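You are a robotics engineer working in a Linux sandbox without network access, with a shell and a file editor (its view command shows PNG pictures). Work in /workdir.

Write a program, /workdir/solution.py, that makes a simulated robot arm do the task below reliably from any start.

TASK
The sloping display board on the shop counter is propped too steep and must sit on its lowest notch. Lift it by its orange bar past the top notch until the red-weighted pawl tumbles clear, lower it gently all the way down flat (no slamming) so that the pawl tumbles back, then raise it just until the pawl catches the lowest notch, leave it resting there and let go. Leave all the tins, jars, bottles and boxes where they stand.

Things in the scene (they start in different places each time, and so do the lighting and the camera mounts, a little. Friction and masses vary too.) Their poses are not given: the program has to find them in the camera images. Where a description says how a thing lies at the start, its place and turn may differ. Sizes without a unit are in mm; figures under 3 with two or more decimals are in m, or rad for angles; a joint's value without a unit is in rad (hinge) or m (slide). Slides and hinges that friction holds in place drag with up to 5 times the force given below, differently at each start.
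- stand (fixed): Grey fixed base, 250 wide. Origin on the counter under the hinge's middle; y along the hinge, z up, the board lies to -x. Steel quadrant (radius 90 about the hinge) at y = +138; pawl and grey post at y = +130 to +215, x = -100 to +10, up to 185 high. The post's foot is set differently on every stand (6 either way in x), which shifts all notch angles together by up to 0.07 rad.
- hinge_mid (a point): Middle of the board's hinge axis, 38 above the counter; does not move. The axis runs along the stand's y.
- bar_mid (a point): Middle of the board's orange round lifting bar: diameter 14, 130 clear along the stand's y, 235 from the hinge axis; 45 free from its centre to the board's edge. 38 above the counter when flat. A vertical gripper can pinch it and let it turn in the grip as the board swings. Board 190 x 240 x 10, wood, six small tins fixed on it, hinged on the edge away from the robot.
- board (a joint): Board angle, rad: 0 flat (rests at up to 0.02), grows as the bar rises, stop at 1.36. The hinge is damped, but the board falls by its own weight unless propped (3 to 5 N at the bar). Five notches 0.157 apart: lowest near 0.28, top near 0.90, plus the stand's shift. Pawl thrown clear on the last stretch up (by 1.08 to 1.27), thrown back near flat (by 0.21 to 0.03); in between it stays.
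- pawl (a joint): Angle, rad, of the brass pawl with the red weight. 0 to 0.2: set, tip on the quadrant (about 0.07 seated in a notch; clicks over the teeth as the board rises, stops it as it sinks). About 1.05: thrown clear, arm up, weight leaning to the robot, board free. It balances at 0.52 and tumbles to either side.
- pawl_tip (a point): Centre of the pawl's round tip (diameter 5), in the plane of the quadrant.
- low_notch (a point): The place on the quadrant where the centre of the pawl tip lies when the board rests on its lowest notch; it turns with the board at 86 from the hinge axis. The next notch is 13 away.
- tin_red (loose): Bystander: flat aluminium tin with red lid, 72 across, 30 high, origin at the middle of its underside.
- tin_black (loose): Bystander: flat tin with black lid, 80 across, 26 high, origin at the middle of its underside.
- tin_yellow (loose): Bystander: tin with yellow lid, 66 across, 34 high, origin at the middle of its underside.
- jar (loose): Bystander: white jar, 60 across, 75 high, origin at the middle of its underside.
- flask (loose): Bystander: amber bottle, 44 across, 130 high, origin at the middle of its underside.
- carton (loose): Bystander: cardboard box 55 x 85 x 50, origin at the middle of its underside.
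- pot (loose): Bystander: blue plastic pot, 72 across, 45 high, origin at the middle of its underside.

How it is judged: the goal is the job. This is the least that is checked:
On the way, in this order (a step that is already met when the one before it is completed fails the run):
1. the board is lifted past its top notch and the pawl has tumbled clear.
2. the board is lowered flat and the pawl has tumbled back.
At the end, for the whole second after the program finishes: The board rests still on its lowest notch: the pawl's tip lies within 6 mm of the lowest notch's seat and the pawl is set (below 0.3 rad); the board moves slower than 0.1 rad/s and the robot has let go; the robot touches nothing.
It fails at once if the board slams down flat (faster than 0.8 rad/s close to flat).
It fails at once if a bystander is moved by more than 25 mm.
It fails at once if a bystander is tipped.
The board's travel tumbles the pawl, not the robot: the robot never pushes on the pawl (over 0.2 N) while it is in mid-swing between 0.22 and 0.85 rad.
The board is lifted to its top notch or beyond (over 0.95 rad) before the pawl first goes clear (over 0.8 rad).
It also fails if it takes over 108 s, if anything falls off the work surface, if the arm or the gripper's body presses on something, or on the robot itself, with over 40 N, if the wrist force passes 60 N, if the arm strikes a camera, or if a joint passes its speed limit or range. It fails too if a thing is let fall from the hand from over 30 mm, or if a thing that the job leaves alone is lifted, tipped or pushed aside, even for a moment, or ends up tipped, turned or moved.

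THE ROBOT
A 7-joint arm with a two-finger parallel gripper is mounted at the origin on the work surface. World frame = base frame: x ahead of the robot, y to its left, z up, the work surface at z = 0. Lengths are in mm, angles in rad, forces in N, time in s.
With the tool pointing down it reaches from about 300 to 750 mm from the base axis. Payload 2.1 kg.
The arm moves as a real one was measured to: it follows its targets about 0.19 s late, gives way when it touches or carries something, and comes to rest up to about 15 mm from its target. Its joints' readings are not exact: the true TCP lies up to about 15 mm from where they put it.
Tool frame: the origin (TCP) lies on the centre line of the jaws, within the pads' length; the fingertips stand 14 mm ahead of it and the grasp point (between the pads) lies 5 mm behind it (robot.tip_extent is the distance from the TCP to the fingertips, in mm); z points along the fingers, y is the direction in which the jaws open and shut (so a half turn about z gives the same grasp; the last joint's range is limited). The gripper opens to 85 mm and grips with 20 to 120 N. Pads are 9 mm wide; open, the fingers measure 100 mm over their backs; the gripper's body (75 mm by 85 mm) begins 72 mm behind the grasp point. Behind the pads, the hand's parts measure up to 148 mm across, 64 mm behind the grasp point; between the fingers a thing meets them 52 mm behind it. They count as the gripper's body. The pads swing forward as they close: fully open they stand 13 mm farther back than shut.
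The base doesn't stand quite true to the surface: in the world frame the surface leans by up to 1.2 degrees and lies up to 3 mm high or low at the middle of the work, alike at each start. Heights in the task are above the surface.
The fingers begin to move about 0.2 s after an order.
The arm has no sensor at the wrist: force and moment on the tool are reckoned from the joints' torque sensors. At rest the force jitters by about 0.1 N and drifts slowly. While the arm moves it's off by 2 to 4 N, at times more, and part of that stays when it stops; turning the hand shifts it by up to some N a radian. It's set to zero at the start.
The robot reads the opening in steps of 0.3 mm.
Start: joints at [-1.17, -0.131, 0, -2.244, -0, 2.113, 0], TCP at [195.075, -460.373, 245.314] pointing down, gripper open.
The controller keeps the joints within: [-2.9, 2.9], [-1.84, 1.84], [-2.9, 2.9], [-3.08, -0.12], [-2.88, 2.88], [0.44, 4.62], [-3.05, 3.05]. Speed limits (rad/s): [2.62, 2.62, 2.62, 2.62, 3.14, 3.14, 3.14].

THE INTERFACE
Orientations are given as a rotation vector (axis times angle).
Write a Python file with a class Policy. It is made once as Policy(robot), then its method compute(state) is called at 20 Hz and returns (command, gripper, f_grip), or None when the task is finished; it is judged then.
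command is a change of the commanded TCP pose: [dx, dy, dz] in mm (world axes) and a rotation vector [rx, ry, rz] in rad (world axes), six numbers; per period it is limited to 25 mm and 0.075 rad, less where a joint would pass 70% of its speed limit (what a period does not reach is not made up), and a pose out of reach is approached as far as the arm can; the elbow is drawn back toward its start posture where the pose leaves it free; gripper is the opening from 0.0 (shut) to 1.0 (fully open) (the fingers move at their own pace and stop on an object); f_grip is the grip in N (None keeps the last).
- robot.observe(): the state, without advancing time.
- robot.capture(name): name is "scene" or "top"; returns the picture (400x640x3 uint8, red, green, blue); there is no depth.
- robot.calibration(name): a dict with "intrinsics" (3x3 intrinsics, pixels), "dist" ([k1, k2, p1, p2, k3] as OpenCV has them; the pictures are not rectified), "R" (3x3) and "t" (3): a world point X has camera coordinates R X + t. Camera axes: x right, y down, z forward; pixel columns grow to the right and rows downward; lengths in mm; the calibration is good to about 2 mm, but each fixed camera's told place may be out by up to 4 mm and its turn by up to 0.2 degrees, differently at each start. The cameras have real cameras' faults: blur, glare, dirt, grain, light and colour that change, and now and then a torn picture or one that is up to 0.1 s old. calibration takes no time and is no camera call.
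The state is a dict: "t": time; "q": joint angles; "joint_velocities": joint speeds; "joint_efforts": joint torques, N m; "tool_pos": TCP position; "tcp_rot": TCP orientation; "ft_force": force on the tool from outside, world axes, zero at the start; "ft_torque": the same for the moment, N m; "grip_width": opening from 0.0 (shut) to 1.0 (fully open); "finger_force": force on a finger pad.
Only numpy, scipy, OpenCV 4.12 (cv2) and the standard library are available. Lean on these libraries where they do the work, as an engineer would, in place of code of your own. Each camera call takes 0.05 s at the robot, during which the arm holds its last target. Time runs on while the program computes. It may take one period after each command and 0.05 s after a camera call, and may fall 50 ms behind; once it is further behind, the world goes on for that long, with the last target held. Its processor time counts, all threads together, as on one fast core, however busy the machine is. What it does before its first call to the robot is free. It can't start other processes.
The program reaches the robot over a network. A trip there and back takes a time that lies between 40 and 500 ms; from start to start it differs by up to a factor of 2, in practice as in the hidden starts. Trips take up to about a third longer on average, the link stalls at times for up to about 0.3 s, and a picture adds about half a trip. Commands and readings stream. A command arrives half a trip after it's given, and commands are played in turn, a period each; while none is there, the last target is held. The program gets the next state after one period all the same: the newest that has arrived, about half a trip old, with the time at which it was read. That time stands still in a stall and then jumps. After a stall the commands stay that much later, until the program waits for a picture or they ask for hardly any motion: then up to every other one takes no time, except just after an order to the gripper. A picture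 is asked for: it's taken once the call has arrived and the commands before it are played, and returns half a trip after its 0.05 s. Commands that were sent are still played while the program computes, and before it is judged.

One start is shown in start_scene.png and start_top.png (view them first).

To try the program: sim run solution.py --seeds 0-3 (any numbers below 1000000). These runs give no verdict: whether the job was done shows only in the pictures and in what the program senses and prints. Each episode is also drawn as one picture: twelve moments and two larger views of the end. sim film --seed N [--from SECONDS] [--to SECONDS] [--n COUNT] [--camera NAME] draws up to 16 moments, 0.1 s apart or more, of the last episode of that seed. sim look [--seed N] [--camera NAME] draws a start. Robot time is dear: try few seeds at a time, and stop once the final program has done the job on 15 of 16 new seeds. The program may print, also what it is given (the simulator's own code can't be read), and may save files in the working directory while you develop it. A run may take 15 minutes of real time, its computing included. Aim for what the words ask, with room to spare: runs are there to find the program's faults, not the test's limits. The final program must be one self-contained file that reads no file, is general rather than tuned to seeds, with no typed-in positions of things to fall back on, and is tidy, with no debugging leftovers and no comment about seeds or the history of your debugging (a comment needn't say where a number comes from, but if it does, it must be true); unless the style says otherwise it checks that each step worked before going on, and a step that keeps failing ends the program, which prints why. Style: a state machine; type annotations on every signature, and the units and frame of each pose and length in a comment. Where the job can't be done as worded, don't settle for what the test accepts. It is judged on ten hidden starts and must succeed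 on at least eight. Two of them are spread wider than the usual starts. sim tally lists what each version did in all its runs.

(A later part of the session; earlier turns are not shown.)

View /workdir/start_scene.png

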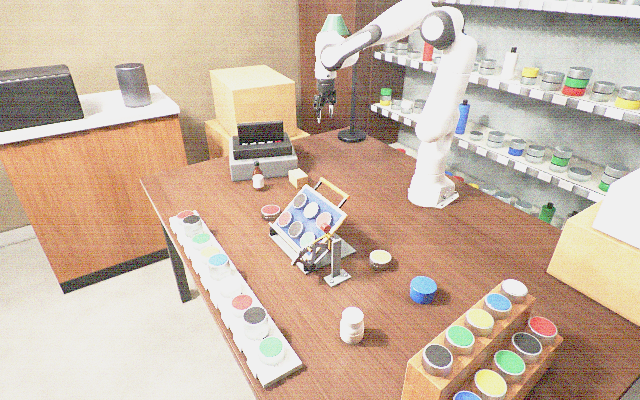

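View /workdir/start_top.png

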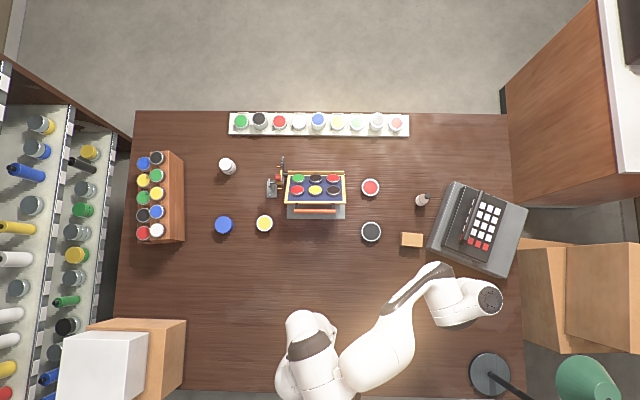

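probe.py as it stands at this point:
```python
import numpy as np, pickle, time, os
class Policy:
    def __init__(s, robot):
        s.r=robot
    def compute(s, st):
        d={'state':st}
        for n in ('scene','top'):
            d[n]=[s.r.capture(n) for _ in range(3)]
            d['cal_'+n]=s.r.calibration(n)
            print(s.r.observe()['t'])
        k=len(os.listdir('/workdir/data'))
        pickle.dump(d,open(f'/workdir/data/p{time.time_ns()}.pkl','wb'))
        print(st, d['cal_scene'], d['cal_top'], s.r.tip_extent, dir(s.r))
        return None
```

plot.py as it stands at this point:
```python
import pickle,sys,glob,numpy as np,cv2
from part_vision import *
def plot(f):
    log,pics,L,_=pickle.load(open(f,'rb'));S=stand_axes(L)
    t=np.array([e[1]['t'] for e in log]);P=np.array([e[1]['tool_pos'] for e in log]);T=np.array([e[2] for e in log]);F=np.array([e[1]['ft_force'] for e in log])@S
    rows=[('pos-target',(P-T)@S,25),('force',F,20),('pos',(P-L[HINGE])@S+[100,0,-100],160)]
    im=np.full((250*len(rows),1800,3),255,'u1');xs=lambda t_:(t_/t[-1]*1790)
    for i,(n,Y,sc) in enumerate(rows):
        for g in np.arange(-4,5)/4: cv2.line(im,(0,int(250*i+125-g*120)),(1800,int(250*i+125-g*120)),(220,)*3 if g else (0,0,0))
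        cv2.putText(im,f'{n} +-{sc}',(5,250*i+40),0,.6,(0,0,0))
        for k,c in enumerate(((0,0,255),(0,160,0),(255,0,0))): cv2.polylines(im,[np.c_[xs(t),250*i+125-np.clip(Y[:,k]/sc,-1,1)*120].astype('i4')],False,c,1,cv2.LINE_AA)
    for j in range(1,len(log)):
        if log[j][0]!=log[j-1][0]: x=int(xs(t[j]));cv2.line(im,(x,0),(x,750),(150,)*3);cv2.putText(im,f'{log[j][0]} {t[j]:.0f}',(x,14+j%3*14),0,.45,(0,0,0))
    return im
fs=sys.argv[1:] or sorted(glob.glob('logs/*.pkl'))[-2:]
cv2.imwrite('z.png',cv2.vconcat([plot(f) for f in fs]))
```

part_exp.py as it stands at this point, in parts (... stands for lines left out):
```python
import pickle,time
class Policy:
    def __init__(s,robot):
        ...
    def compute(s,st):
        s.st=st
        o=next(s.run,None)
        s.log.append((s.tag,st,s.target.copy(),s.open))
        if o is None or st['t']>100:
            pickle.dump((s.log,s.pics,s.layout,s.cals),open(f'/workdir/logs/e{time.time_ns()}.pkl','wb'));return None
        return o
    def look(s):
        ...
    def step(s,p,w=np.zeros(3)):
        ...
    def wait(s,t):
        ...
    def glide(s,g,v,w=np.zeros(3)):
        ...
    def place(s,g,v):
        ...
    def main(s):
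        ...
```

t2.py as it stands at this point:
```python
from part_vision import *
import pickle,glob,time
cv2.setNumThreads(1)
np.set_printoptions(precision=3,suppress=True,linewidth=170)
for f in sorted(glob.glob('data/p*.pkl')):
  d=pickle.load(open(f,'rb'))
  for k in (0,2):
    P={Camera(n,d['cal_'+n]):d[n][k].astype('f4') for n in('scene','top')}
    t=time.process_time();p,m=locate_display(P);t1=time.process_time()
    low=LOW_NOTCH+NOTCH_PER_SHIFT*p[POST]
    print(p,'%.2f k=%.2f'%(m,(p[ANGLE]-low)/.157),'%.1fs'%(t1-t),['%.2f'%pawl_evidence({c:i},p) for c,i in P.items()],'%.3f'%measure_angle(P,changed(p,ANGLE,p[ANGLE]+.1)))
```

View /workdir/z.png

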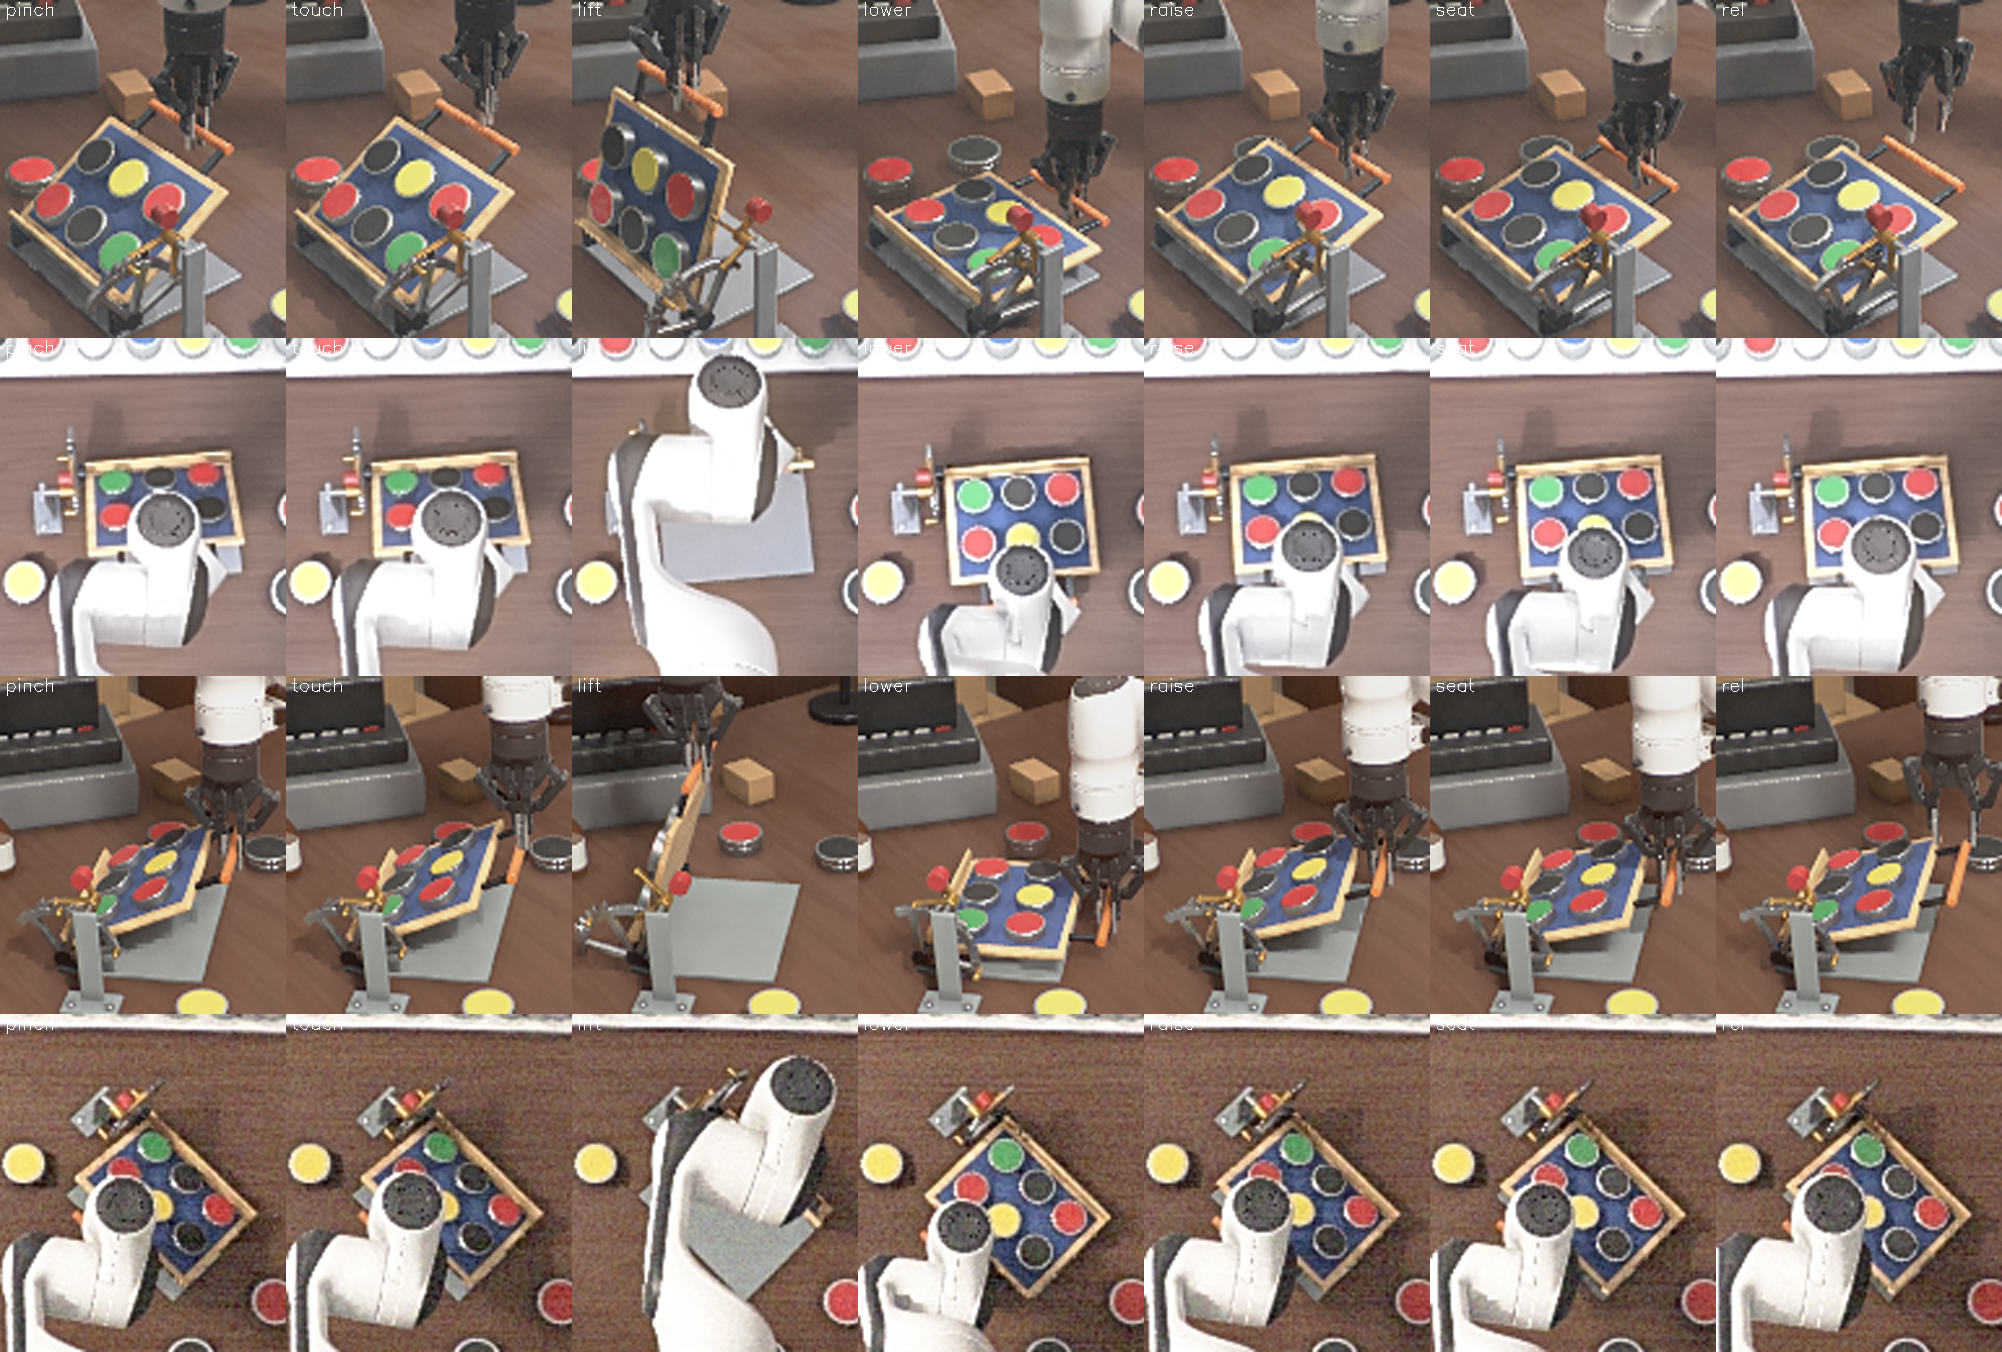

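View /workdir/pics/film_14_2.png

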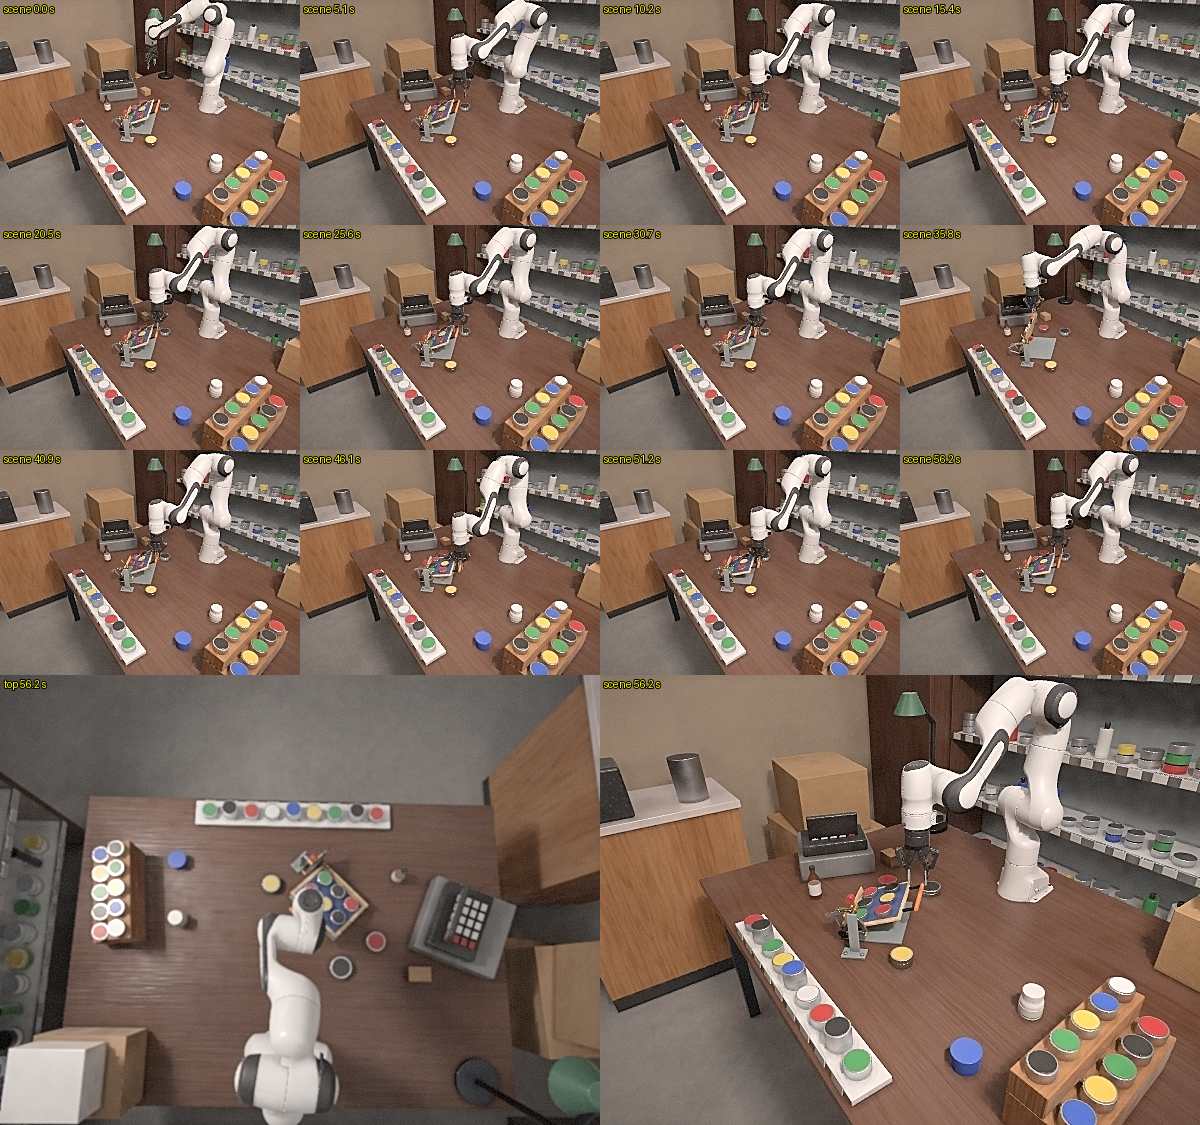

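```bash
cd /workdir; cat > part_ctl.py <<'E'

# -------------------------------------------------------------------------- motion

PERIOD = 0.05  # s
UP = np.array([0.0, 0.0, 1.0])  # world
FULL_OPENING = 85.0  # mm
GRIP_FORCE = 40.0  # N
GRIP_DEPTH = 7.0  # mm that the bar's centre lies behind the TCP, near the middle of the pads
CLEAR_OPENING = 40.0  # mm: the fingers pass the bar and stay off the board's edge
HOLDING = (7.0, 18.0)  # mm of opening with the bar between the pads
LIFT_ANGLE = 1.305  # rad, between the latest throw of the pawl and the stop
OVERSHOOT = 0.085  # rad past a notch: over its tooth, well short of the next
FORCE_LIMIT = 32.0  # N at which a swing is broken off
SURE = 0.3  # pawl evidence that counts as a sighting
TRIES = 3  # of any one step
DEADLINE = 105.0  # s


class Step(Enum):
    FIND = auto()
    APPROACH = auto()
    FEEL_SIDE = auto()
    FEEL_TOP = auto()
    GRIP = auto()
    LIFT = auto()
    LOWER = auto()
    RAISE = auto()
    SEAT = auto()
    RELEASE = auto()
    VERIFY = auto()
    DONE = auto()


class Setback(Exception):
    """A step did not work; `resume` is the step to go back to, None if there is no remedy."""

    def __init__(self, reason: str, resume: Step | None) -> None:
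        super().__init__(reason)
        self.resume = resume


Motion = Generator[Order, None, None]
Action = Generator[Order, None, Step]


def ease(distance: float, speed: float) -> Array:
    """Fractions of a move, one per period, starting and ending gently and peaking at `speed`."""
    count = max(int(np.ceil(abs(distance) / speed * np.pi / 2 / PERIOD)), 6)
    return (1 - np.cos(np.linspace(0, np.pi, count + 1)[1:])) / 2


class Policy:
    """The state machine: each step is a generator of orders that returns the next step."""

    def __init__(self, robot: Any) -> None:
        cv2.setNumThreads(1)
        self.robot = robot
        self.cameras = {name: Camera(name, robot.calibration(name)) for name in SLIP}
        self.state: dict[str, Any] = robot.observe()
        self.trail: deque[tuple[float, Array]] = deque(maxlen=6)  # time (s), TCP (mm, arm)
        self.target = np.array(self.position, float)  # commanded TCP, mm, arm
        self.opening = FULL_OPENING  # commanded, mm
        self.sag = np.zeros(3)  # TCP minus target after a free descent, mm, world axes
        self.layout = np.zeros(12)
        self.axes = np.eye(3)  # the stand's, as columns, world
        self.bar = np.zeros(3)  # the bar's centre where it started, mm, arm
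        self.hub = np.zeros(3)  # centre of the TCP's arc while it holds the bar, mm, arm
        self.low_notch = LOW_NOTCH  # board angle, rad
        self.lead = 0.0  # commanded board angle, rad
        self.angle_bias = 0.0  # seen minus felt board angle, rad
        self.step = Step.FIND
        self.setbacks = dict.fromkeys(Step, 0)
        self.orders = self.run()

    def compute(self, state: dict[str, Any]) -> Order | None:
        self.state = state
        if not self.trail or state["t"] > self.trail[-1][0]:
            self.trail.append((state["t"], self.position))
        if state["t"] > DEADLINE:
            print(f"Stopped in {self.step.name}: out of time.")
            return None
        return next(self.orders, None)

    def run(self) -> Motion:
        actions: dict[Step, Callable[[], Action]] = {
            Step.FIND: self.find, Step.APPROACH: self.approach, Step.FEEL_SIDE: self.feel_side,
            Step.FEEL_TOP: self.feel_top, Step.GRIP: self.grip, Step.LIFT: self.lift,
            Step.LOWER: self.lower, Step.RAISE: self.raise_to_notch, Step.SEAT: self.seat,
            Step.RELEASE: self.release, Step.VERIFY: self.verify}
        while self.step is not Step.DONE:
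            try:
                self.step = yield from actions[self.step]()
            except Setback as setback:
                self.setbacks[self.step] += 1
                if setback.resume is None or self.setbacks[self.step] >= TRIES:
                    print(f"Stopped in {self.step.name}: {setback}.")
                    return
                print(f"{self.step.name}: {setback}; going back to {setback.resume.name}.")
                self.step = setback.resume

    # Senses

    @property
    def position(self) -> Array:
        """The TCP, mm, arm."""
        return np.asarray(self.state["tool_pos"])

    @property
    def force(self) -> Array:
        """Force on the tool, N, world axes."""
        return np.asarray(self.state["ft_force"])

    @property
    def width(self) -> float:
        """The jaws' opening, mm."""
        return self.state["grip_width"] * FULL_OPENING

    @property
    def angle(self) -> float:
        """The board angle (rad) as felt through the hand that holds the bar."""
        x, _, z = (self.position - self.hub) @ self.axes
        return float(np.arctan2(z, -x)) + self.angle_bias

    def spoke(self, angle: float) -> Array:
        """From hinge to bar at a board angle (rad): mm, world axes."""
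        return self.axes @ (BAR_ARM * np.array([-np.cos(angle), 0, np.sin(angle)]))

    def photograph(self, *names: str) -> dict[Camera, Array]:
        return {self.cameras[name]: self.robot.capture(name).astype(np.float32) for name in names}

    def sight(self, expected: float) -> tuple[float, float]:
        """Board angle (rad) and pawl evidence from both cameras; an odd reading is taken again."""
        for _ in range(2):
            pictures = self.photograph("scene", "top")
            angle = measure_angle(pictures, changed(self.layout, ANGLE, expected))
            if abs(angle - expected) < 0.04:
                break
        return angle, pawl_evidence(pictures, changed(self.layout, ANGLE, angle))

    def sight_held(self) -> float:
        """Correct the felt board angle by sight, and return the pawl evidence."""
        seen, pawl = self.sight(self.angle)
        if abs(seen - self.angle) > 0.1:
            raise Setback(f"the board is seen at {seen:.2f} rad but felt at {self.angle:.2f}", self.step)
        self.angle_bias += seen - self.angle
        return pawl

    # Moves

    def order(self, target: Array, twist: Array | None = None) -> Order:
        """One period's order toward a target (mm, arm), with a turn (rotation vector, world)."""
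        change = np.r_[target - self.target, np.zeros(3) if twist is None else twist]
        self.target = target
        return change, self.opening / FULL_OPENING, GRIP_FORCE

    def rest(self, least: float = 0.8) -> Motion:
        """Hold for `least` s, to outlast the delays, and then until the arm stands still."""
        start = self.state["t"]
        while True:
            yield self.order(self.target)
            waited = self.state["t"] - start
            still = np.linalg.norm(self.position - self.trail[0][1]) < 0.4
            if waited > least + 1.5 or (waited > least and still):
                return

    def glide(self, goal: Array, speed: float, twist: Array | None = None) -> Motion:
        """Move straight to a goal (mm, arm) at up to `speed` mm/s, turning by `twist` (rad, world)."""
        start, way = self.target, goal - self.sag - self.target
        fractions = ease(float(np.linalg.norm(way)), speed)
        for fraction, share in zip(fractions, np.diff(fractions, prepend=0)):
            yield self.order(start + fraction * way, None if twist is None else share * twist)

    def descend(self, height: float, speed: float) -> Generator[Order, None, bool]:
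        """Sink to a height (mm, arm z) at `speed` mm/s; True if something stops the hand first."""
        unloaded, floor = self.force[2], height - self.sag[2]
        while self.target[2] > floor + 1e-6:
            while self.target[2] > floor + 1e-6:
                yield self.order(self.target - UP * min(speed * PERIOD, self.target[2] - floor))
                if self.force[2] - unloaded > 4.5:
                    break
            yield from self.rest()
            if self.force[2] - unloaded > 4.5:
                return True
        return False

    def set_opening(self, opening: float) -> Motion:
        """Bring the free fingers to an opening (mm)."""
        self.opening, start = opening, self.state["t"]
        while abs(self.width - opening) > 3:
            if self.state["t"] - start > 3:
                raise Setback(f"the fingers stay at {self.width:.0f} mm, not {opening:.0f}", None)
            yield self.order(self.target)

    def back_off(self, height: float) -> Motion:
        """Bring the TCP to `height` mm above the bar's starting place."""
        yield from self.glide(self.bar + height * UP, 120)
        yield from self.rest(0.5)

    def swing(self, lead: float, speed: float) -> Motion:
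        """Command the hand along the bar's arc to an angle (rad) at up to `speed` rad/s."""
        start = self.lead
        for fraction in ease(lead - start, speed):
            self.lead = start + fraction * (lead - start)
            yield self.order(self.hub + self.spoke(self.lead) - self.sag)
            if not HOLDING[0] < self.width < HOLDING[1]:
                raise Setback("the bar has slipped from the grip", None)
            if np.linalg.norm(self.force) > FORCE_LIMIT and fraction > 0.2:
                self.lead = self.angle - self.angle_bias
                yield from self.glide(self.hub + self.spoke(self.lead), 150)
                yield from self.rest()
                raise Setback(f"the board jams at {self.angle:.2f} rad", Step.LIFT)

    def swing_up(self, goal: float, speed: float) -> Motion:
        """Raise the board to an angle (rad), making up what the yielding arm falls short."""
        yield from self.swing(goal - self.angle_bias, speed)
        yield from self.rest()
        for _ in range(2):
            short = goal - self.angle
            if short < 0.012:
                return
            yield from self.swing(self.lead + min(short, 0.06), 0.2)
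            yield from self.rest()

    def set_down(self, expected: float) -> Generator[Order, None, bool]:
        """Ease the board onto a support expected at an angle (rad); True once it bears on it."""
        yield from self.swing(expected - self.angle_bias, 0.15)
        yield from self.rest()
        for _ in range(4):
            before = self.angle
            yield from self.swing(self.lead - 0.022, 0.15)
            yield from self.rest()
            if before - self.angle < 0.007:
                return True
        return False

    # Steps

    def find(self) -> Action:
        """Locate the display and work out its lowest notch from the notch it stands on."""
        yield self.order(self.target)
        shots = [self.photograph("scene", "top") for _ in range(1 + 2 * self.setbacks[Step.FIND])]
        pictures = {camera: np.median([shot[camera] for shot in shots], 0) for camera in shots[0]}
        self.layout, match = locate_display(pictures)
        if match < 0.6:
            raise Setback(f"no display board is seen (correlation {match:.2f})", Step.FIND)
        self.axes = stand_axes(self.layout)
        self.bar = self.layout[HINGE] + self.spoke(self.layout[ANGLE])
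        by_post = LOW_NOTCH + NOTCH_PER_SHIFT * self.layout[POST]
        notches = (self.layout[ANGLE] - by_post) / NOTCH_PITCH
        if abs(notches - round(notches)) > 0.4:
            raise Setback("the board's angle fits no notch", Step.FIND)
        self.low_notch = self.layout[ANGLE] - round(notches) * NOTCH_PITCH
        return Step.APPROACH

    def approach(self) -> Action:
        """Hover over the bar, pointing down, with the jaws across it."""
        wanted = Rotation.from_euler("ZX", [self.layout[YAW] - np.pi / 2, np.pi])  # tool in world
        twist = (wanted * Rotation.from_rotvec(self.state["tcp_rot"]).inv()).as_rotvec()
        yield from self.glide(self.bar + 100 * UP, 300, twist)
        hover = self.bar + 50 * UP  # mm, arm
        yield from self.glide(hover, 100)
        yield from self.rest()
        if np.linalg.norm(self.position - hover) > 25:
            raise Setback("the hand does not reach the bar", None)
        self.sag = self.position - self.target
        return Step.FEEL_SIDE

    def feel_side(self) -> Action:
        """Straddle the bar and close slowly: the first finger to touch tells where it lies in x."""
        attempt = self.setbacks[Step.FEEL_SIDE]
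        self.opening = 56.0 + 12 * attempt
        yield from self.glide(self.bar + 38 * UP, 60)
        yield from self.set_opening(self.opening)
        if (yield from self.descend(self.bar[2] - 2 - 8 * attempt, 25)):
            if self.position[2] > self.bar[2] + 8:
                yield from self.back_off(50)
                raise Setback("a finger landed on the bar", Step.FEEL_SIDE)
            yield from self.glide(self.position + 5 * UP, 40)
            yield from self.rest()
        across, unloaded = self.axes[:, 0], self.force
        start, push = self.state["t"], 0.0
        while abs(push) < 1.5 and self.state["finger_force"] < 5:
            if self.width < HOLDING[0] or self.state["t"] - start > 6:
                yield from self.set_opening(56.0)
                yield from self.back_off(50)
                raise Setback("the fingers closed on nothing", Step.FEEL_SIDE)
            self.opening = max(self.opening - 22 * PERIOD, 0.0)
            yield self.order(self.target)
            push = float((self.force - unloaded) @ across)
        aside = np.sign(push) * max(self.width / 2 - BAR_RADIUS, 0)  # mm, stand x, from the TCP
        self.bar = self.bar + across * ((self.position - self.bar) @ across + aside)
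        self.opening = max(self.width + 6, CLEAR_OPENING)
        yield from self.glide(np.r_[self.bar[:2], self.position[2]], 40)
        yield from self.set_opening(self.opening)
        return Step.FEEL_TOP

    def feel_top(self) -> Action:
        """Touch the bar from above with the fingertips nearly shut, to learn its height."""
        gap = 6.0  # mm between the fingertips
        touch = self.robot.tip_extent + np.sqrt(BAR_RADIUS ** 2 - (gap / 2) ** 2)  # mm, TCP over centre
        yield from self.back_off(touch + 30)
        yield from self.set_opening(gap)
        yield from self.glide(self.bar + (touch + 18) * UP, 40)
        touched = yield from self.descend(self.bar[2] + touch - 24, 12)
        if not touched or self.position[2] < self.bar[2] + touch - 18:
            yield from self.back_off(55)
            raise Setback("the fingertips missed the bar", Step.FEEL_SIDE)
        self.bar = np.r_[self.bar[:2], self.position[2] - touch]
        yield from self.back_off(touch + 16)
        return Step.GRIP

    def grip(self) -> Action:
        """Pinch the bar in the middle of the pads."""
        yield from self.set_opening(CLEAR_OPENING)
        blocked = yield from self.descend(self.bar[2] - GRIP_DEPTH, 30)
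        if not blocked:
            for self.opening in np.linspace(CLEAR_OPENING, 0, 16):
                yield self.order(self.target)
            yield from self.rest()
        if blocked or not HOLDING[0] < self.width < HOLDING[1] or self.state["finger_force"] < 10:
            yield from self.set_opening(CLEAR_OPENING)
            yield from self.back_off(55)
            raise Setback("the bar is not in the grip", Step.FEEL_SIDE)
        self.lead, _ = self.sight(self.layout[ANGLE])
        self.hub = self.position - self.spoke(self.lead)
        return Step.LIFT

    def lift(self) -> Action:
        """Lift past the top notch until the pawl is seen to lie clear."""
        attempt = self.setbacks[Step.LIFT] + self.setbacks[Step.LOWER]
        yield from self.swing_up(LIFT_ANGLE + 0.02 * min(attempt, 2), 0.4)
        # The arm hides the pawl from the top camera here.
        pawl = pawl_evidence(self.photograph("scene"), changed(self.layout, ANGLE, self.angle))
        # If the picture still tells nothing at the stop, the next step's trial by touch decides.
        if pawl < (SURE if attempt < 2 else -SURE):
            raise Setback(f"the pawl is not seen clear at {self.angle:.2f} rad", Step.LIFT)
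        return Step.LOWER

    def lower(self) -> Action:
        """Lower past the notches, then gently flat, where the pawl tumbles back."""
        top_notch = self.low_notch + 4 * NOTCH_PITCH
        if self.angle > top_notch:
            yield from self.swing(top_notch - 0.07 - self.angle_bias, 0.4)
            yield from self.rest()
            if self.angle > top_notch - 0.02 and self.force[2] > 8:
                raise Setback("the pawl still catches the top notch", Step.LIFT)
        yield from self.swing(0.09 - self.angle_bias, 0.35)
        down = yield from self.set_down(0.0)
        pawl = self.sight_held()
        if not down or self.angle > 0.06:
            raise Setback(f"the board does not lie flat ({self.angle:.2f} rad)", Step.LOWER)
        if pawl > SURE:
            raise Setback("the pawl has not tumbled back", Step.LOWER)
        return Step.RAISE

    def raise_to_notch(self) -> Action:
        """Raise the board just over the lowest notch's tooth."""
        goal = self.low_notch + OVERSHOOT + 0.025 * self.setbacks[Step.SEAT]
        yield from self.swing_up(goal, 0.25)
        self.sight_held()
        if self.angle < goal - 0.025:
            yield from self.swing(self.lead + goal - self.angle, 0.15)
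            yield from self.rest()
        if self.angle > self.low_notch + NOTCH_PITCH + 0.02:
            raise Setback("the board has passed its second notch", Step.LIFT)
        return Step.SEAT

    def seat(self) -> Action:
        """Let the board down onto the pawl and make sure that the pawl carries it."""
        if not (yield from self.set_down(self.low_notch)):
            raise Setback("the pawl did not catch", Step.LOWER)
        pawl = self.sight_held()
        if abs(self.angle - self.low_notch) > 0.05 or pawl > SURE:
            raise Setback(f"the board is held at {self.angle:.2f} rad, off its lowest notch", Step.LIFT)
        return Step.RELEASE

    def release(self) -> Action:
        """Take the pressure off, open the fingers and withdraw upward."""
        here = self.position
        yield from self.glide(here, 30)
        yield from self.set_opening(CLEAR_OPENING)
        yield from self.glide(here + 90 * UP, 120)
        yield from self.rest(0.5)
        return Step.VERIFY

    def verify(self) -> Action:
        """See that the board stands on its lowest notch by itself."""
        yield self.order(self.target)
        angle, pawl = self.sight(self.low_notch)
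        if abs(angle - self.low_notch) > 0.05 or pawl > SURE:
            raise Setback(f"the board is seen at {angle:.2f} rad, not {self.low_notch:.2f}", Step.VERIFY)
        print(f"Done: the board rests at {angle:.3f} rad; its lowest notch is at {self.low_notch:.3f}.")
        return Step.DONE
E
cat > part_dev.py <<'E'

import pickle,time
_P=Policy;_pe=pawl_evidence;_ma=measure_angle;_ld=locate_display
NOTES=[]
def pawl_evidence(P,L):
    v=_pe(P,L);NOTES.append('pawl@%.3f %.2f'%(L[ANGLE],v));return v
def measure_angle(P,L):
    v=_ma(P,L);NOTES.append('felt %.3f seen %.3f'%(L[ANGLE],v));return v
def locate_display(P):
    L,m=_ld(P);NOTES.append('xy %.0f %.0f yaw %.2f ang %.3f post %.1f match %.2f'%(L[0],L[1],L[YAW],L[ANGLE],L[POST],m));return L,m
class Policy(_P):
    def __init__(s,r):
        s.log=[];s.pics=[];super().__init__(r);s.last=s.step;s.pk=0;s.txt=[]
    def photograph(s,*n):
        P=super().photograph(*n);s.pics.append((s.step.name,s.state,{c.name:p.astype('u1') for c,p in P.items()}));return P
    def compute(s,st):
        o=super().compute(st);s.log.append((s.step.name,st,s.target.copy(),s.opening));s.pk=max(s.pk,np.linalg.norm(st['ft_force']))
        if s.step!=s.last or o is None:
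            if s.last==Step.FEEL_TOP: NOTES.append('offset %s'%((s.bar-s.layout[HINGE]-s.spoke(s.layout[ANGLE]))@s.axes).round(1))
            if s.last not in(Step.APPROACH,Step.RELEASE): print('%s t=%.0f F=%.0f'%(s.last.name,st['t'],s.pk),'; '.join(NOTES))
            NOTES.clear();s.last=s.step;s.pk=0
        if o is None: pickle.dump((s.log,s.pics,s.layout,{n:s.robot.calibration(n) for n in SLIP}),open(f'/workdir/logs/e{time.time_ns()}.pkl','wb'))
        return o
E
cat > build.sh <<'E'
cat part_vision.py part_ctl.py > solution.py; cat solution.py part_dev.py > dev.py
E
sh build.sh
sed -i 's/range(3)/range(1)/; /print/d' probe.py; mkdir -p data_old; mv data/* data_old; sim run probe.py --seeds 100-147 >/dev/null; sed -i 's/for k in (0,2)/for k in (0,)/' t2.py; OMP_NUM_THREADS=1 python3 t2.py
```

```bash
cd /workdir; sim run dev.py --seeds 3-6; python3 plot.py
```

View /workdir/z.png

```text
[641.032   5.333  38.293  -0.291  -0.003   0.463   3.803   0.07    0.453  -0.05    0.27   -0.544] 0.87 k=0.90 0.6s ['-0.83', '-0.72'] 0.463
[634.095  70.559  39.267   0.26    0.014   0.623   4.067   0.07    0.34   -0.434  -0.07   -0.618] 0.82 k=1.90 0.6s ['-1.16', '-1.36'] 0.624
[630.095 190.665  40.58    0.159   0.011   0.705  -2.062   0.07   -0.613  -0.996  -1.311   0.194] 0.86 k=2.85 0.6s ['-1.10', '-2.19'] 0.705
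[ 695.624 -171.699   37.51     0.009    0.002    0.698   -3.89     0.07    -0.184    0.173    0.001    0.267] 0.83 k=2.94 0.6s ['-0.79', '-1.47'] 0.698
[640.728 -13.468  41.475  -0.314   0.006   0.595   1.202   0.07    0.102  -1.428  -0.871  -0.743] 0.91 k=1.92 0.6s ['-0.97', '-0.68'] 0.596
[ 675.918 -117.089   36.402   -0.007    0.002    0.649    6.456    0.07     0.27     0.762    0.603    0.005] 0.88 k=1.90 0.6s ['-0.89', '-1.32'] 0.649
[653.389 145.373  37.684  -0.045  -0.002   0.587   1.622   0.07   -0.425   0.055  -0.288   0.529] 0.84 k=1.84 0.6s ['-0.74', '-1.80'] 0.587
[685.943 -82.526  38.046  -0.181   0.001   0.51    7.59    0.07    0.077  -0.      0.041  -0.095] 0.91 k=0.93 0.6s ['-0.96', '-1.18'] 0.510
[586.701 -43.349  39.248  -0.427  -0.002   0.73   -0.345   0.07    0.675  -0.409   0.2    -0.874] 0.89 k=2.89 0.6s ['-0.94', '-0.70'] 0.730
[626.859 179.72   35.531  -0.087  -0.001   0.583   1.577   0.07   -0.257   0.833   0.467   0.804] 0.71 k=1.82 0.6s ['-2.30', '-1.41'] 0.582
[588.055 -72.695  37.325   0.012  -0.003   0.804   5.038   0.07    0.64    0.429   0.629  -0.538] 0.84 k=2.98 0.6s ['-0.57', '-1.41'] 0.804
[618.249 -10.21   36.515   0.168   0.001   0.587   1.025   0.07    0.728   0.782   0.973  -0.458] 0.82 k=1.88 0.6s ['-1.02', '-1.54'] 0.587
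[635.735  88.333  39.64   -0.217   0.002   0.544  -2.162   0.07   -0.484  -0.73   -0.887   0.217] 0.87 k=1.83 0.6s ['-1.14', '-0.53'] 0.545
[640.893 -31.52   38.828   0.029   0.005   0.491   5.4     0.07    0.601  -0.219   0.23   -0.776] 0.83 k=0.96 0.6s ['-1.06', '-0.83'] 0.491
[584.149 157.965  37.399  -0.075   0.      0.819   5.404   0.07    0.554   0.285   0.654  -0.446] 0.91 k=3.05 0.6s ['-1.09', '-1.17'] 0.819
[606.289 -86.61   39.101  -0.53   -0.002   0.627   3.818   0.07   -0.491  -0.57   -0.611   0.295] 0.90 k=1.94 0.6s ['-0.99', '-0.61'] 0.627
[642.839 181.396  39.024   0.387   0.015   0.644   6.173   0.07    0.05   -0.349  -0.252  -0.253] 0.82 k=1.89 0.6s ['-1.52', '-1.20'] 0.644
[605.264   9.75   38.024  -0.191  -0.      0.607   2.373   0.07   -0.133  -0.033  -0.105   0.134] 0.87 k=1.92 0.6s ['-0.95', '-0.78'] 0.607
[650.417 -37.85   38.016  -0.103   0.006   0.649   5.98    0.07   -0.027  -0.013  -0.023   0.027] 0.84 k=1.93 0.6s ['-1.30', '-1.34'] 0.648
[627.986 103.917  40.249  -0.278   0.004   0.45    2.363   0.07   -0.444  -0.91   -0.997   0.088] 0.88 k=0.91 0.6s ['-0.68', '-1.94'] 0.450
[ 678.076 -123.925   38.061    0.372    0.008    0.61     3.007    0.07     0.456    0.071    0.307   -0.506] 0.86 k=1.89 0.6s ['-1.02', '-0.94'] 0.609
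[ 639.878 -168.895   36.267   -0.274   -0.003    0.485    5.937    0.07     0.594    0.968    0.854   -0.363] 0.91 k=0.89 0.6s ['-0.84', '-0.69'] 0.486
[ 654.529 -155.839   36.096   -0.316   -0.002    0.495    6.318    0.07    -0.151    0.83     0.425    0.46 ] 0.91 k=0.93 0.6s ['-1.12', '-0.94'] 0.496
[627.507 -47.379  39.286  -0.313   0.006   0.562  -0.838   0.07    0.233  -0.501  -0.149  -0.497] 0.92 k=1.85 0.6s ['-0.99', '-1.10'] 0.562
[586.33  -69.792  38.906   0.04    0.005   0.703  -3.424   0.07   -0.248  -0.444  -0.409   0.098] 0.86 k=2.94 0.6s ['-1.34', '-1.80'] 0.703
[639.406 -36.2    38.251  -0.02    0.002   0.626   3.792   0.07    1.357   0.104   0.933  -1.48 ] 0.81 k=1.94 0.6s ['-0.64', '-1.06'] 0.627
[585.98   36.415  39.605  -0.356   0.003   0.761   2.604   0.07    0.332  -0.606  -0.152  -0.656] 0.92 k=2.88 0.6s ['-0.55', '-0.94'] 0.762
[624.88   96.248  37.472  -0.076   0.004   0.669   8.573   0.07    0.641   0.32    0.706  -0.629] 0.87 k=1.88 0.6s ['-0.96', '-1.11'] 0.670
[584.396  55.005  37.394   0.189   0.011   0.704  -4.072   0.07    0.46    0.318   0.543  -0.36 ] 0.76 k=2.99 0.6s ['-0.96', '-1.73'] 0.704
[622.527 101.006  38.543   0.147   0.004   0.822   7.484   0.07   -0.691  -0.327  -0.742   0.659] 0.76 k=2.93 0.6s ['-0.64', '-1.44'] 0.821
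[ 578.099 -121.772   39.156    0.084    0.009    0.637    4.226    0.07     0.172   -0.488   -0.158   -0.357] 0.88 k=1.98 0.6s ['-1.07', '-1.21'] 0.637
[614.712 146.799  35.907   0.409   0.011   0.528  -1.875   0.07   -0.26    0.739   0.323   0.736] 0.81 k=1.71 0.6s ['-1.01', '-0.94'] 0.527
[672.918 -21.558  38.4     0.203   0.01    0.8     4.966   0.07    0.444  -0.073   0.22   -0.557] 0.91 k=2.97 0.6s ['-1.15', '-1.35'] 0.800
[626.182  32.339  37.328  -0.001   0.007   0.769   1.655   0.07    0.051   0.273   0.223   0.066] 0.87 k=3.00 0.6s ['-1.29', '-1.50'] 0.769
[631.451 -50.562  37.771  -0.168  -0.001   0.793   5.085   0.07    0.869   0.271   0.711  -0.871] 0.80 k=2.91 0.6s ['-0.87', '-1.17'] 0.793
[585.898  66.681  37.2     0.705   0.012   0.561  -2.11    0.07    0.171   0.34    0.352  -0.014] 0.90 k=1.94 0.6s ['-0.84', '-1.07'] 0.561
[625.1   -18.836  39.411   0.489   0.01    0.709  -3.443   0.07   -0.287  -0.637  -0.577   0.045] 0.89 k=2.97 0.6s ['-0.88', '-1.12'] 0.709
[634.937 -68.668  38.979  -0.084   0.005   0.647   7.146   0.07   -0.188  -0.458  -0.401   0.024] 0.90 k=1.84 0.6s ['-0.72', '-0.74'] 0.648
[641.062 -40.944  38.497  -0.069   0.006   0.756   1.79    0.07    0.575  -0.103   0.294  -0.704] 0.92 k=2.91 0.6s ['-1.12', '-0.98'] 0.756
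[599.35  -80.773  39.063  -0.525  -0.006   0.514   7.97    0.07    0.626  -0.356   0.196  -0.795] 0.90 k=0.93 0.6s ['-0.85', '-0.78'] 0.515
[710.189  19.207  37.231   0.154   0.006   0.454   4.654   0.07   -0.325   0.233  -0.055   0.525] 0.86 k=0.78 0.6s ['-0.91', '-0.32'] 0.454
[613.18   -1.656  36.007  -0.506  -0.002   0.604   1.835   0.07   -0.55    0.721   0.131   0.909] 0.91 k=1.93 0.6s ['-1.09', '-1.46'] 0.604
[680.559 -49.133  39.351  -0.037   0.004   0.605   1.389   0.07   -0.549  -0.663  -0.756   0.344] 0.87 k=1.97 0.6s ['-1.07', '-1.45'] 0.605
[634.454 140.626  38.246  -0.153   0.005   0.48    4.983   0.07   -0.25   -0.126  -0.28    0.231] 0.81 k=0.92 0.6s ['-0.67', '-1.59'] 0.480
[ 684.993 -129.943   35.341   -0.29    -0.002    0.735    0.645    0.07    -0.244    1.125    0.519    0.729] 0.87 k=2.85 0.6s ['-0.89', '-1.65'] 0.731
[648.234 144.819  38.151   0.429   0.007   0.452   2.048   0.07    0.047  -0.046  -0.002  -0.081] 0.84 k=0.95 0.6s ['-1.25', '-1.37'] 0.452
[661.13  -70.778  37.486   0.051   0.007   0.556  -1.452   0.07   -0.053   0.205   0.091   0.151] 0.79 k=1.86 0.6s ['-1.25', '-0.89'] 0.556
[617.315 -41.964  38.707   0.134   0.007   0.593   2.171   0.07   -0.176  -0.335  -0.328   0.073] 0.83 k=1.84 0.6s ['-0.97', '-1.05'] 0.593
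```

```text
seed 3: ran (58.49 s, 0.95 s of it while the program computed)
  peaks (forces smoothed over 0.04 s; joint_speed as a share of its limit): {'wrist_N': 9.76, 'joint_speed': 0.18}
  printed:
    FIND t=0 F=0 xy 636 51 yaw 0.43 ang 0.433 post 2.2 match 0.91
    FEEL_SIDE t=13 F=3 
    FEEL_TOP t=20 F=8 offset [0.6 0.  1.4]
    GRIP t=24 F=4 felt 0.433 seen 0.433; pawl@0.433 -1.27
    LIFT t=31 F=9 pawl@1.312 0.96
    LOWER t=41 F=9 felt 0.002 seen 0.006; pawl@0.006 -1.14
    RAISE t=47 F=9 felt 0.357 seen 0.351; pawl@0.351 -1.14
    SEAT t=52 F=7 felt 0.273 seen 0.271; pawl@0.271 -1.17
    Done: the board rests at 0.273 rad; its lowest notch is at 0.276.
    VERIFY t=56 F=2 felt 0.276 seen 0.273; pawl@0.273 -1.24
seed 4: ran (65.8 s, 0.9 s of it while the program computed)
  peaks (forces smoothed over 0.04 s; joint_speed as a share of its limit): {'wrist_N': 10.56, 'joint_speed': 0.36}
  printed:
    FIND t=0 F=0 xy 652 -121 yaw -0.57 ang 0.463 post 2.7 match 0.89
    FEEL_SIDE t=14 F=6 
    FEEL_TOP t=22 F=12 offset [ 7.9 -0.   0.1]
    GRIP t=27 F=7 felt 0.463 seen 0.464; pawl@0.464 -0.89
    LIFT t=35 F=10 pawl@1.313 0.65
    LOWER t=45 F=10 felt 0.002 seen 0.010; pawl@0.010 -0.79
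    RAISE t=53 F=9 felt 0.388 seen 0.383; pawl@0.383 -0.88
    SEAT t=58 F=8 felt 0.303 seen 0.305; pawl@0.305 -0.84
    Done: the board rests at 0.307 rad; its lowest notch is at 0.306.
    VERIFY t=63 F=2 felt 0.306 seen 0.307; pawl@0.307 -0.91
seed 5: ran (61.25 s, 0.94 s of it while the program computed)
  peaks (forces smoothed over 0.04 s; joint_speed as a share of its limit): {'wrist_N': 10.24, 'joint_speed': 0.32}
  printed:
    FIND t=0 F=0 xy 646 -92 yaw -0.37 ang 0.488 post 5.7 match 0.91
    FEEL_SIDE t=13 F=7 
    FEEL_TOP t=20 F=9 offset [ 4.8 -0.   0.2]
    GRIP t=25 F=4 felt 0.488 seen 0.488; pawl@0.488 -0.93
    LIFT t=32 F=9 pawl@1.312 1.29
    LOWER t=42 F=10 felt -0.001 seen 0.010; pawl@0.010 -1.01
    RAISE t=49 F=8 felt 0.412 seen 0.404; pawl@0.404 -1.04
    SEAT t=54 F=9 felt 0.325 seen 0.328; pawl@0.328 -0.97
    Done: the board rests at 0.331 rad; its lowest notch is at 0.331.
    VERIFY t=59 F=3 felt 0.331 seen 0.331; pawl@0.331 -0.99
seed 6: ran (60.58 s, 1.0 s of it while the program computed)
  peaks (forces smoothed over 0.04 s; joint_speed as a share of its limit): {'wrist_N': 10.63, 'joint_speed': 0.23}
  printed:
    FIND t=0 F=0 xy 671 69 yaw 0.20 ang 0.490 post 6.9 match 0.86
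    FEEL_SIDE t=13 F=5 
    FEEL_TOP t=21 F=11 offset [2.3 0.  1.3]
    GRIP t=25 F=6 felt 0.490 seen 0.491; pawl@0.491 -0.87
    LIFT t=32 F=10 pawl@1.309 0.97
    LOWER t=42 F=11 felt 0.001 seen 0.008; pawl@0.008 -1.03
    RAISE t=49 F=8 felt 0.415 seen 0.410; pawl@0.410 -0.99
    SEAT t=54 F=9 felt 0.330 seen 0.331; pawl@0.331 -1.07
    Done: the board rests at 0.334 rad; its lowest notch is at 0.333.
    VERIFY t=58 F=1 felt 0.333 seen 0.334; pawl@0.334 -1.06
seed 3 drawn, picture: /workdir/pics/film_66_3.png
seed 4 drawn, picture: /workdir/pics/film_66_4.png
seed 5 drawn, picture: /workdir/pics/film_66_5.png
seed 6 drawn, picture: /workdir/pics/film_66_6.png
4 run
```

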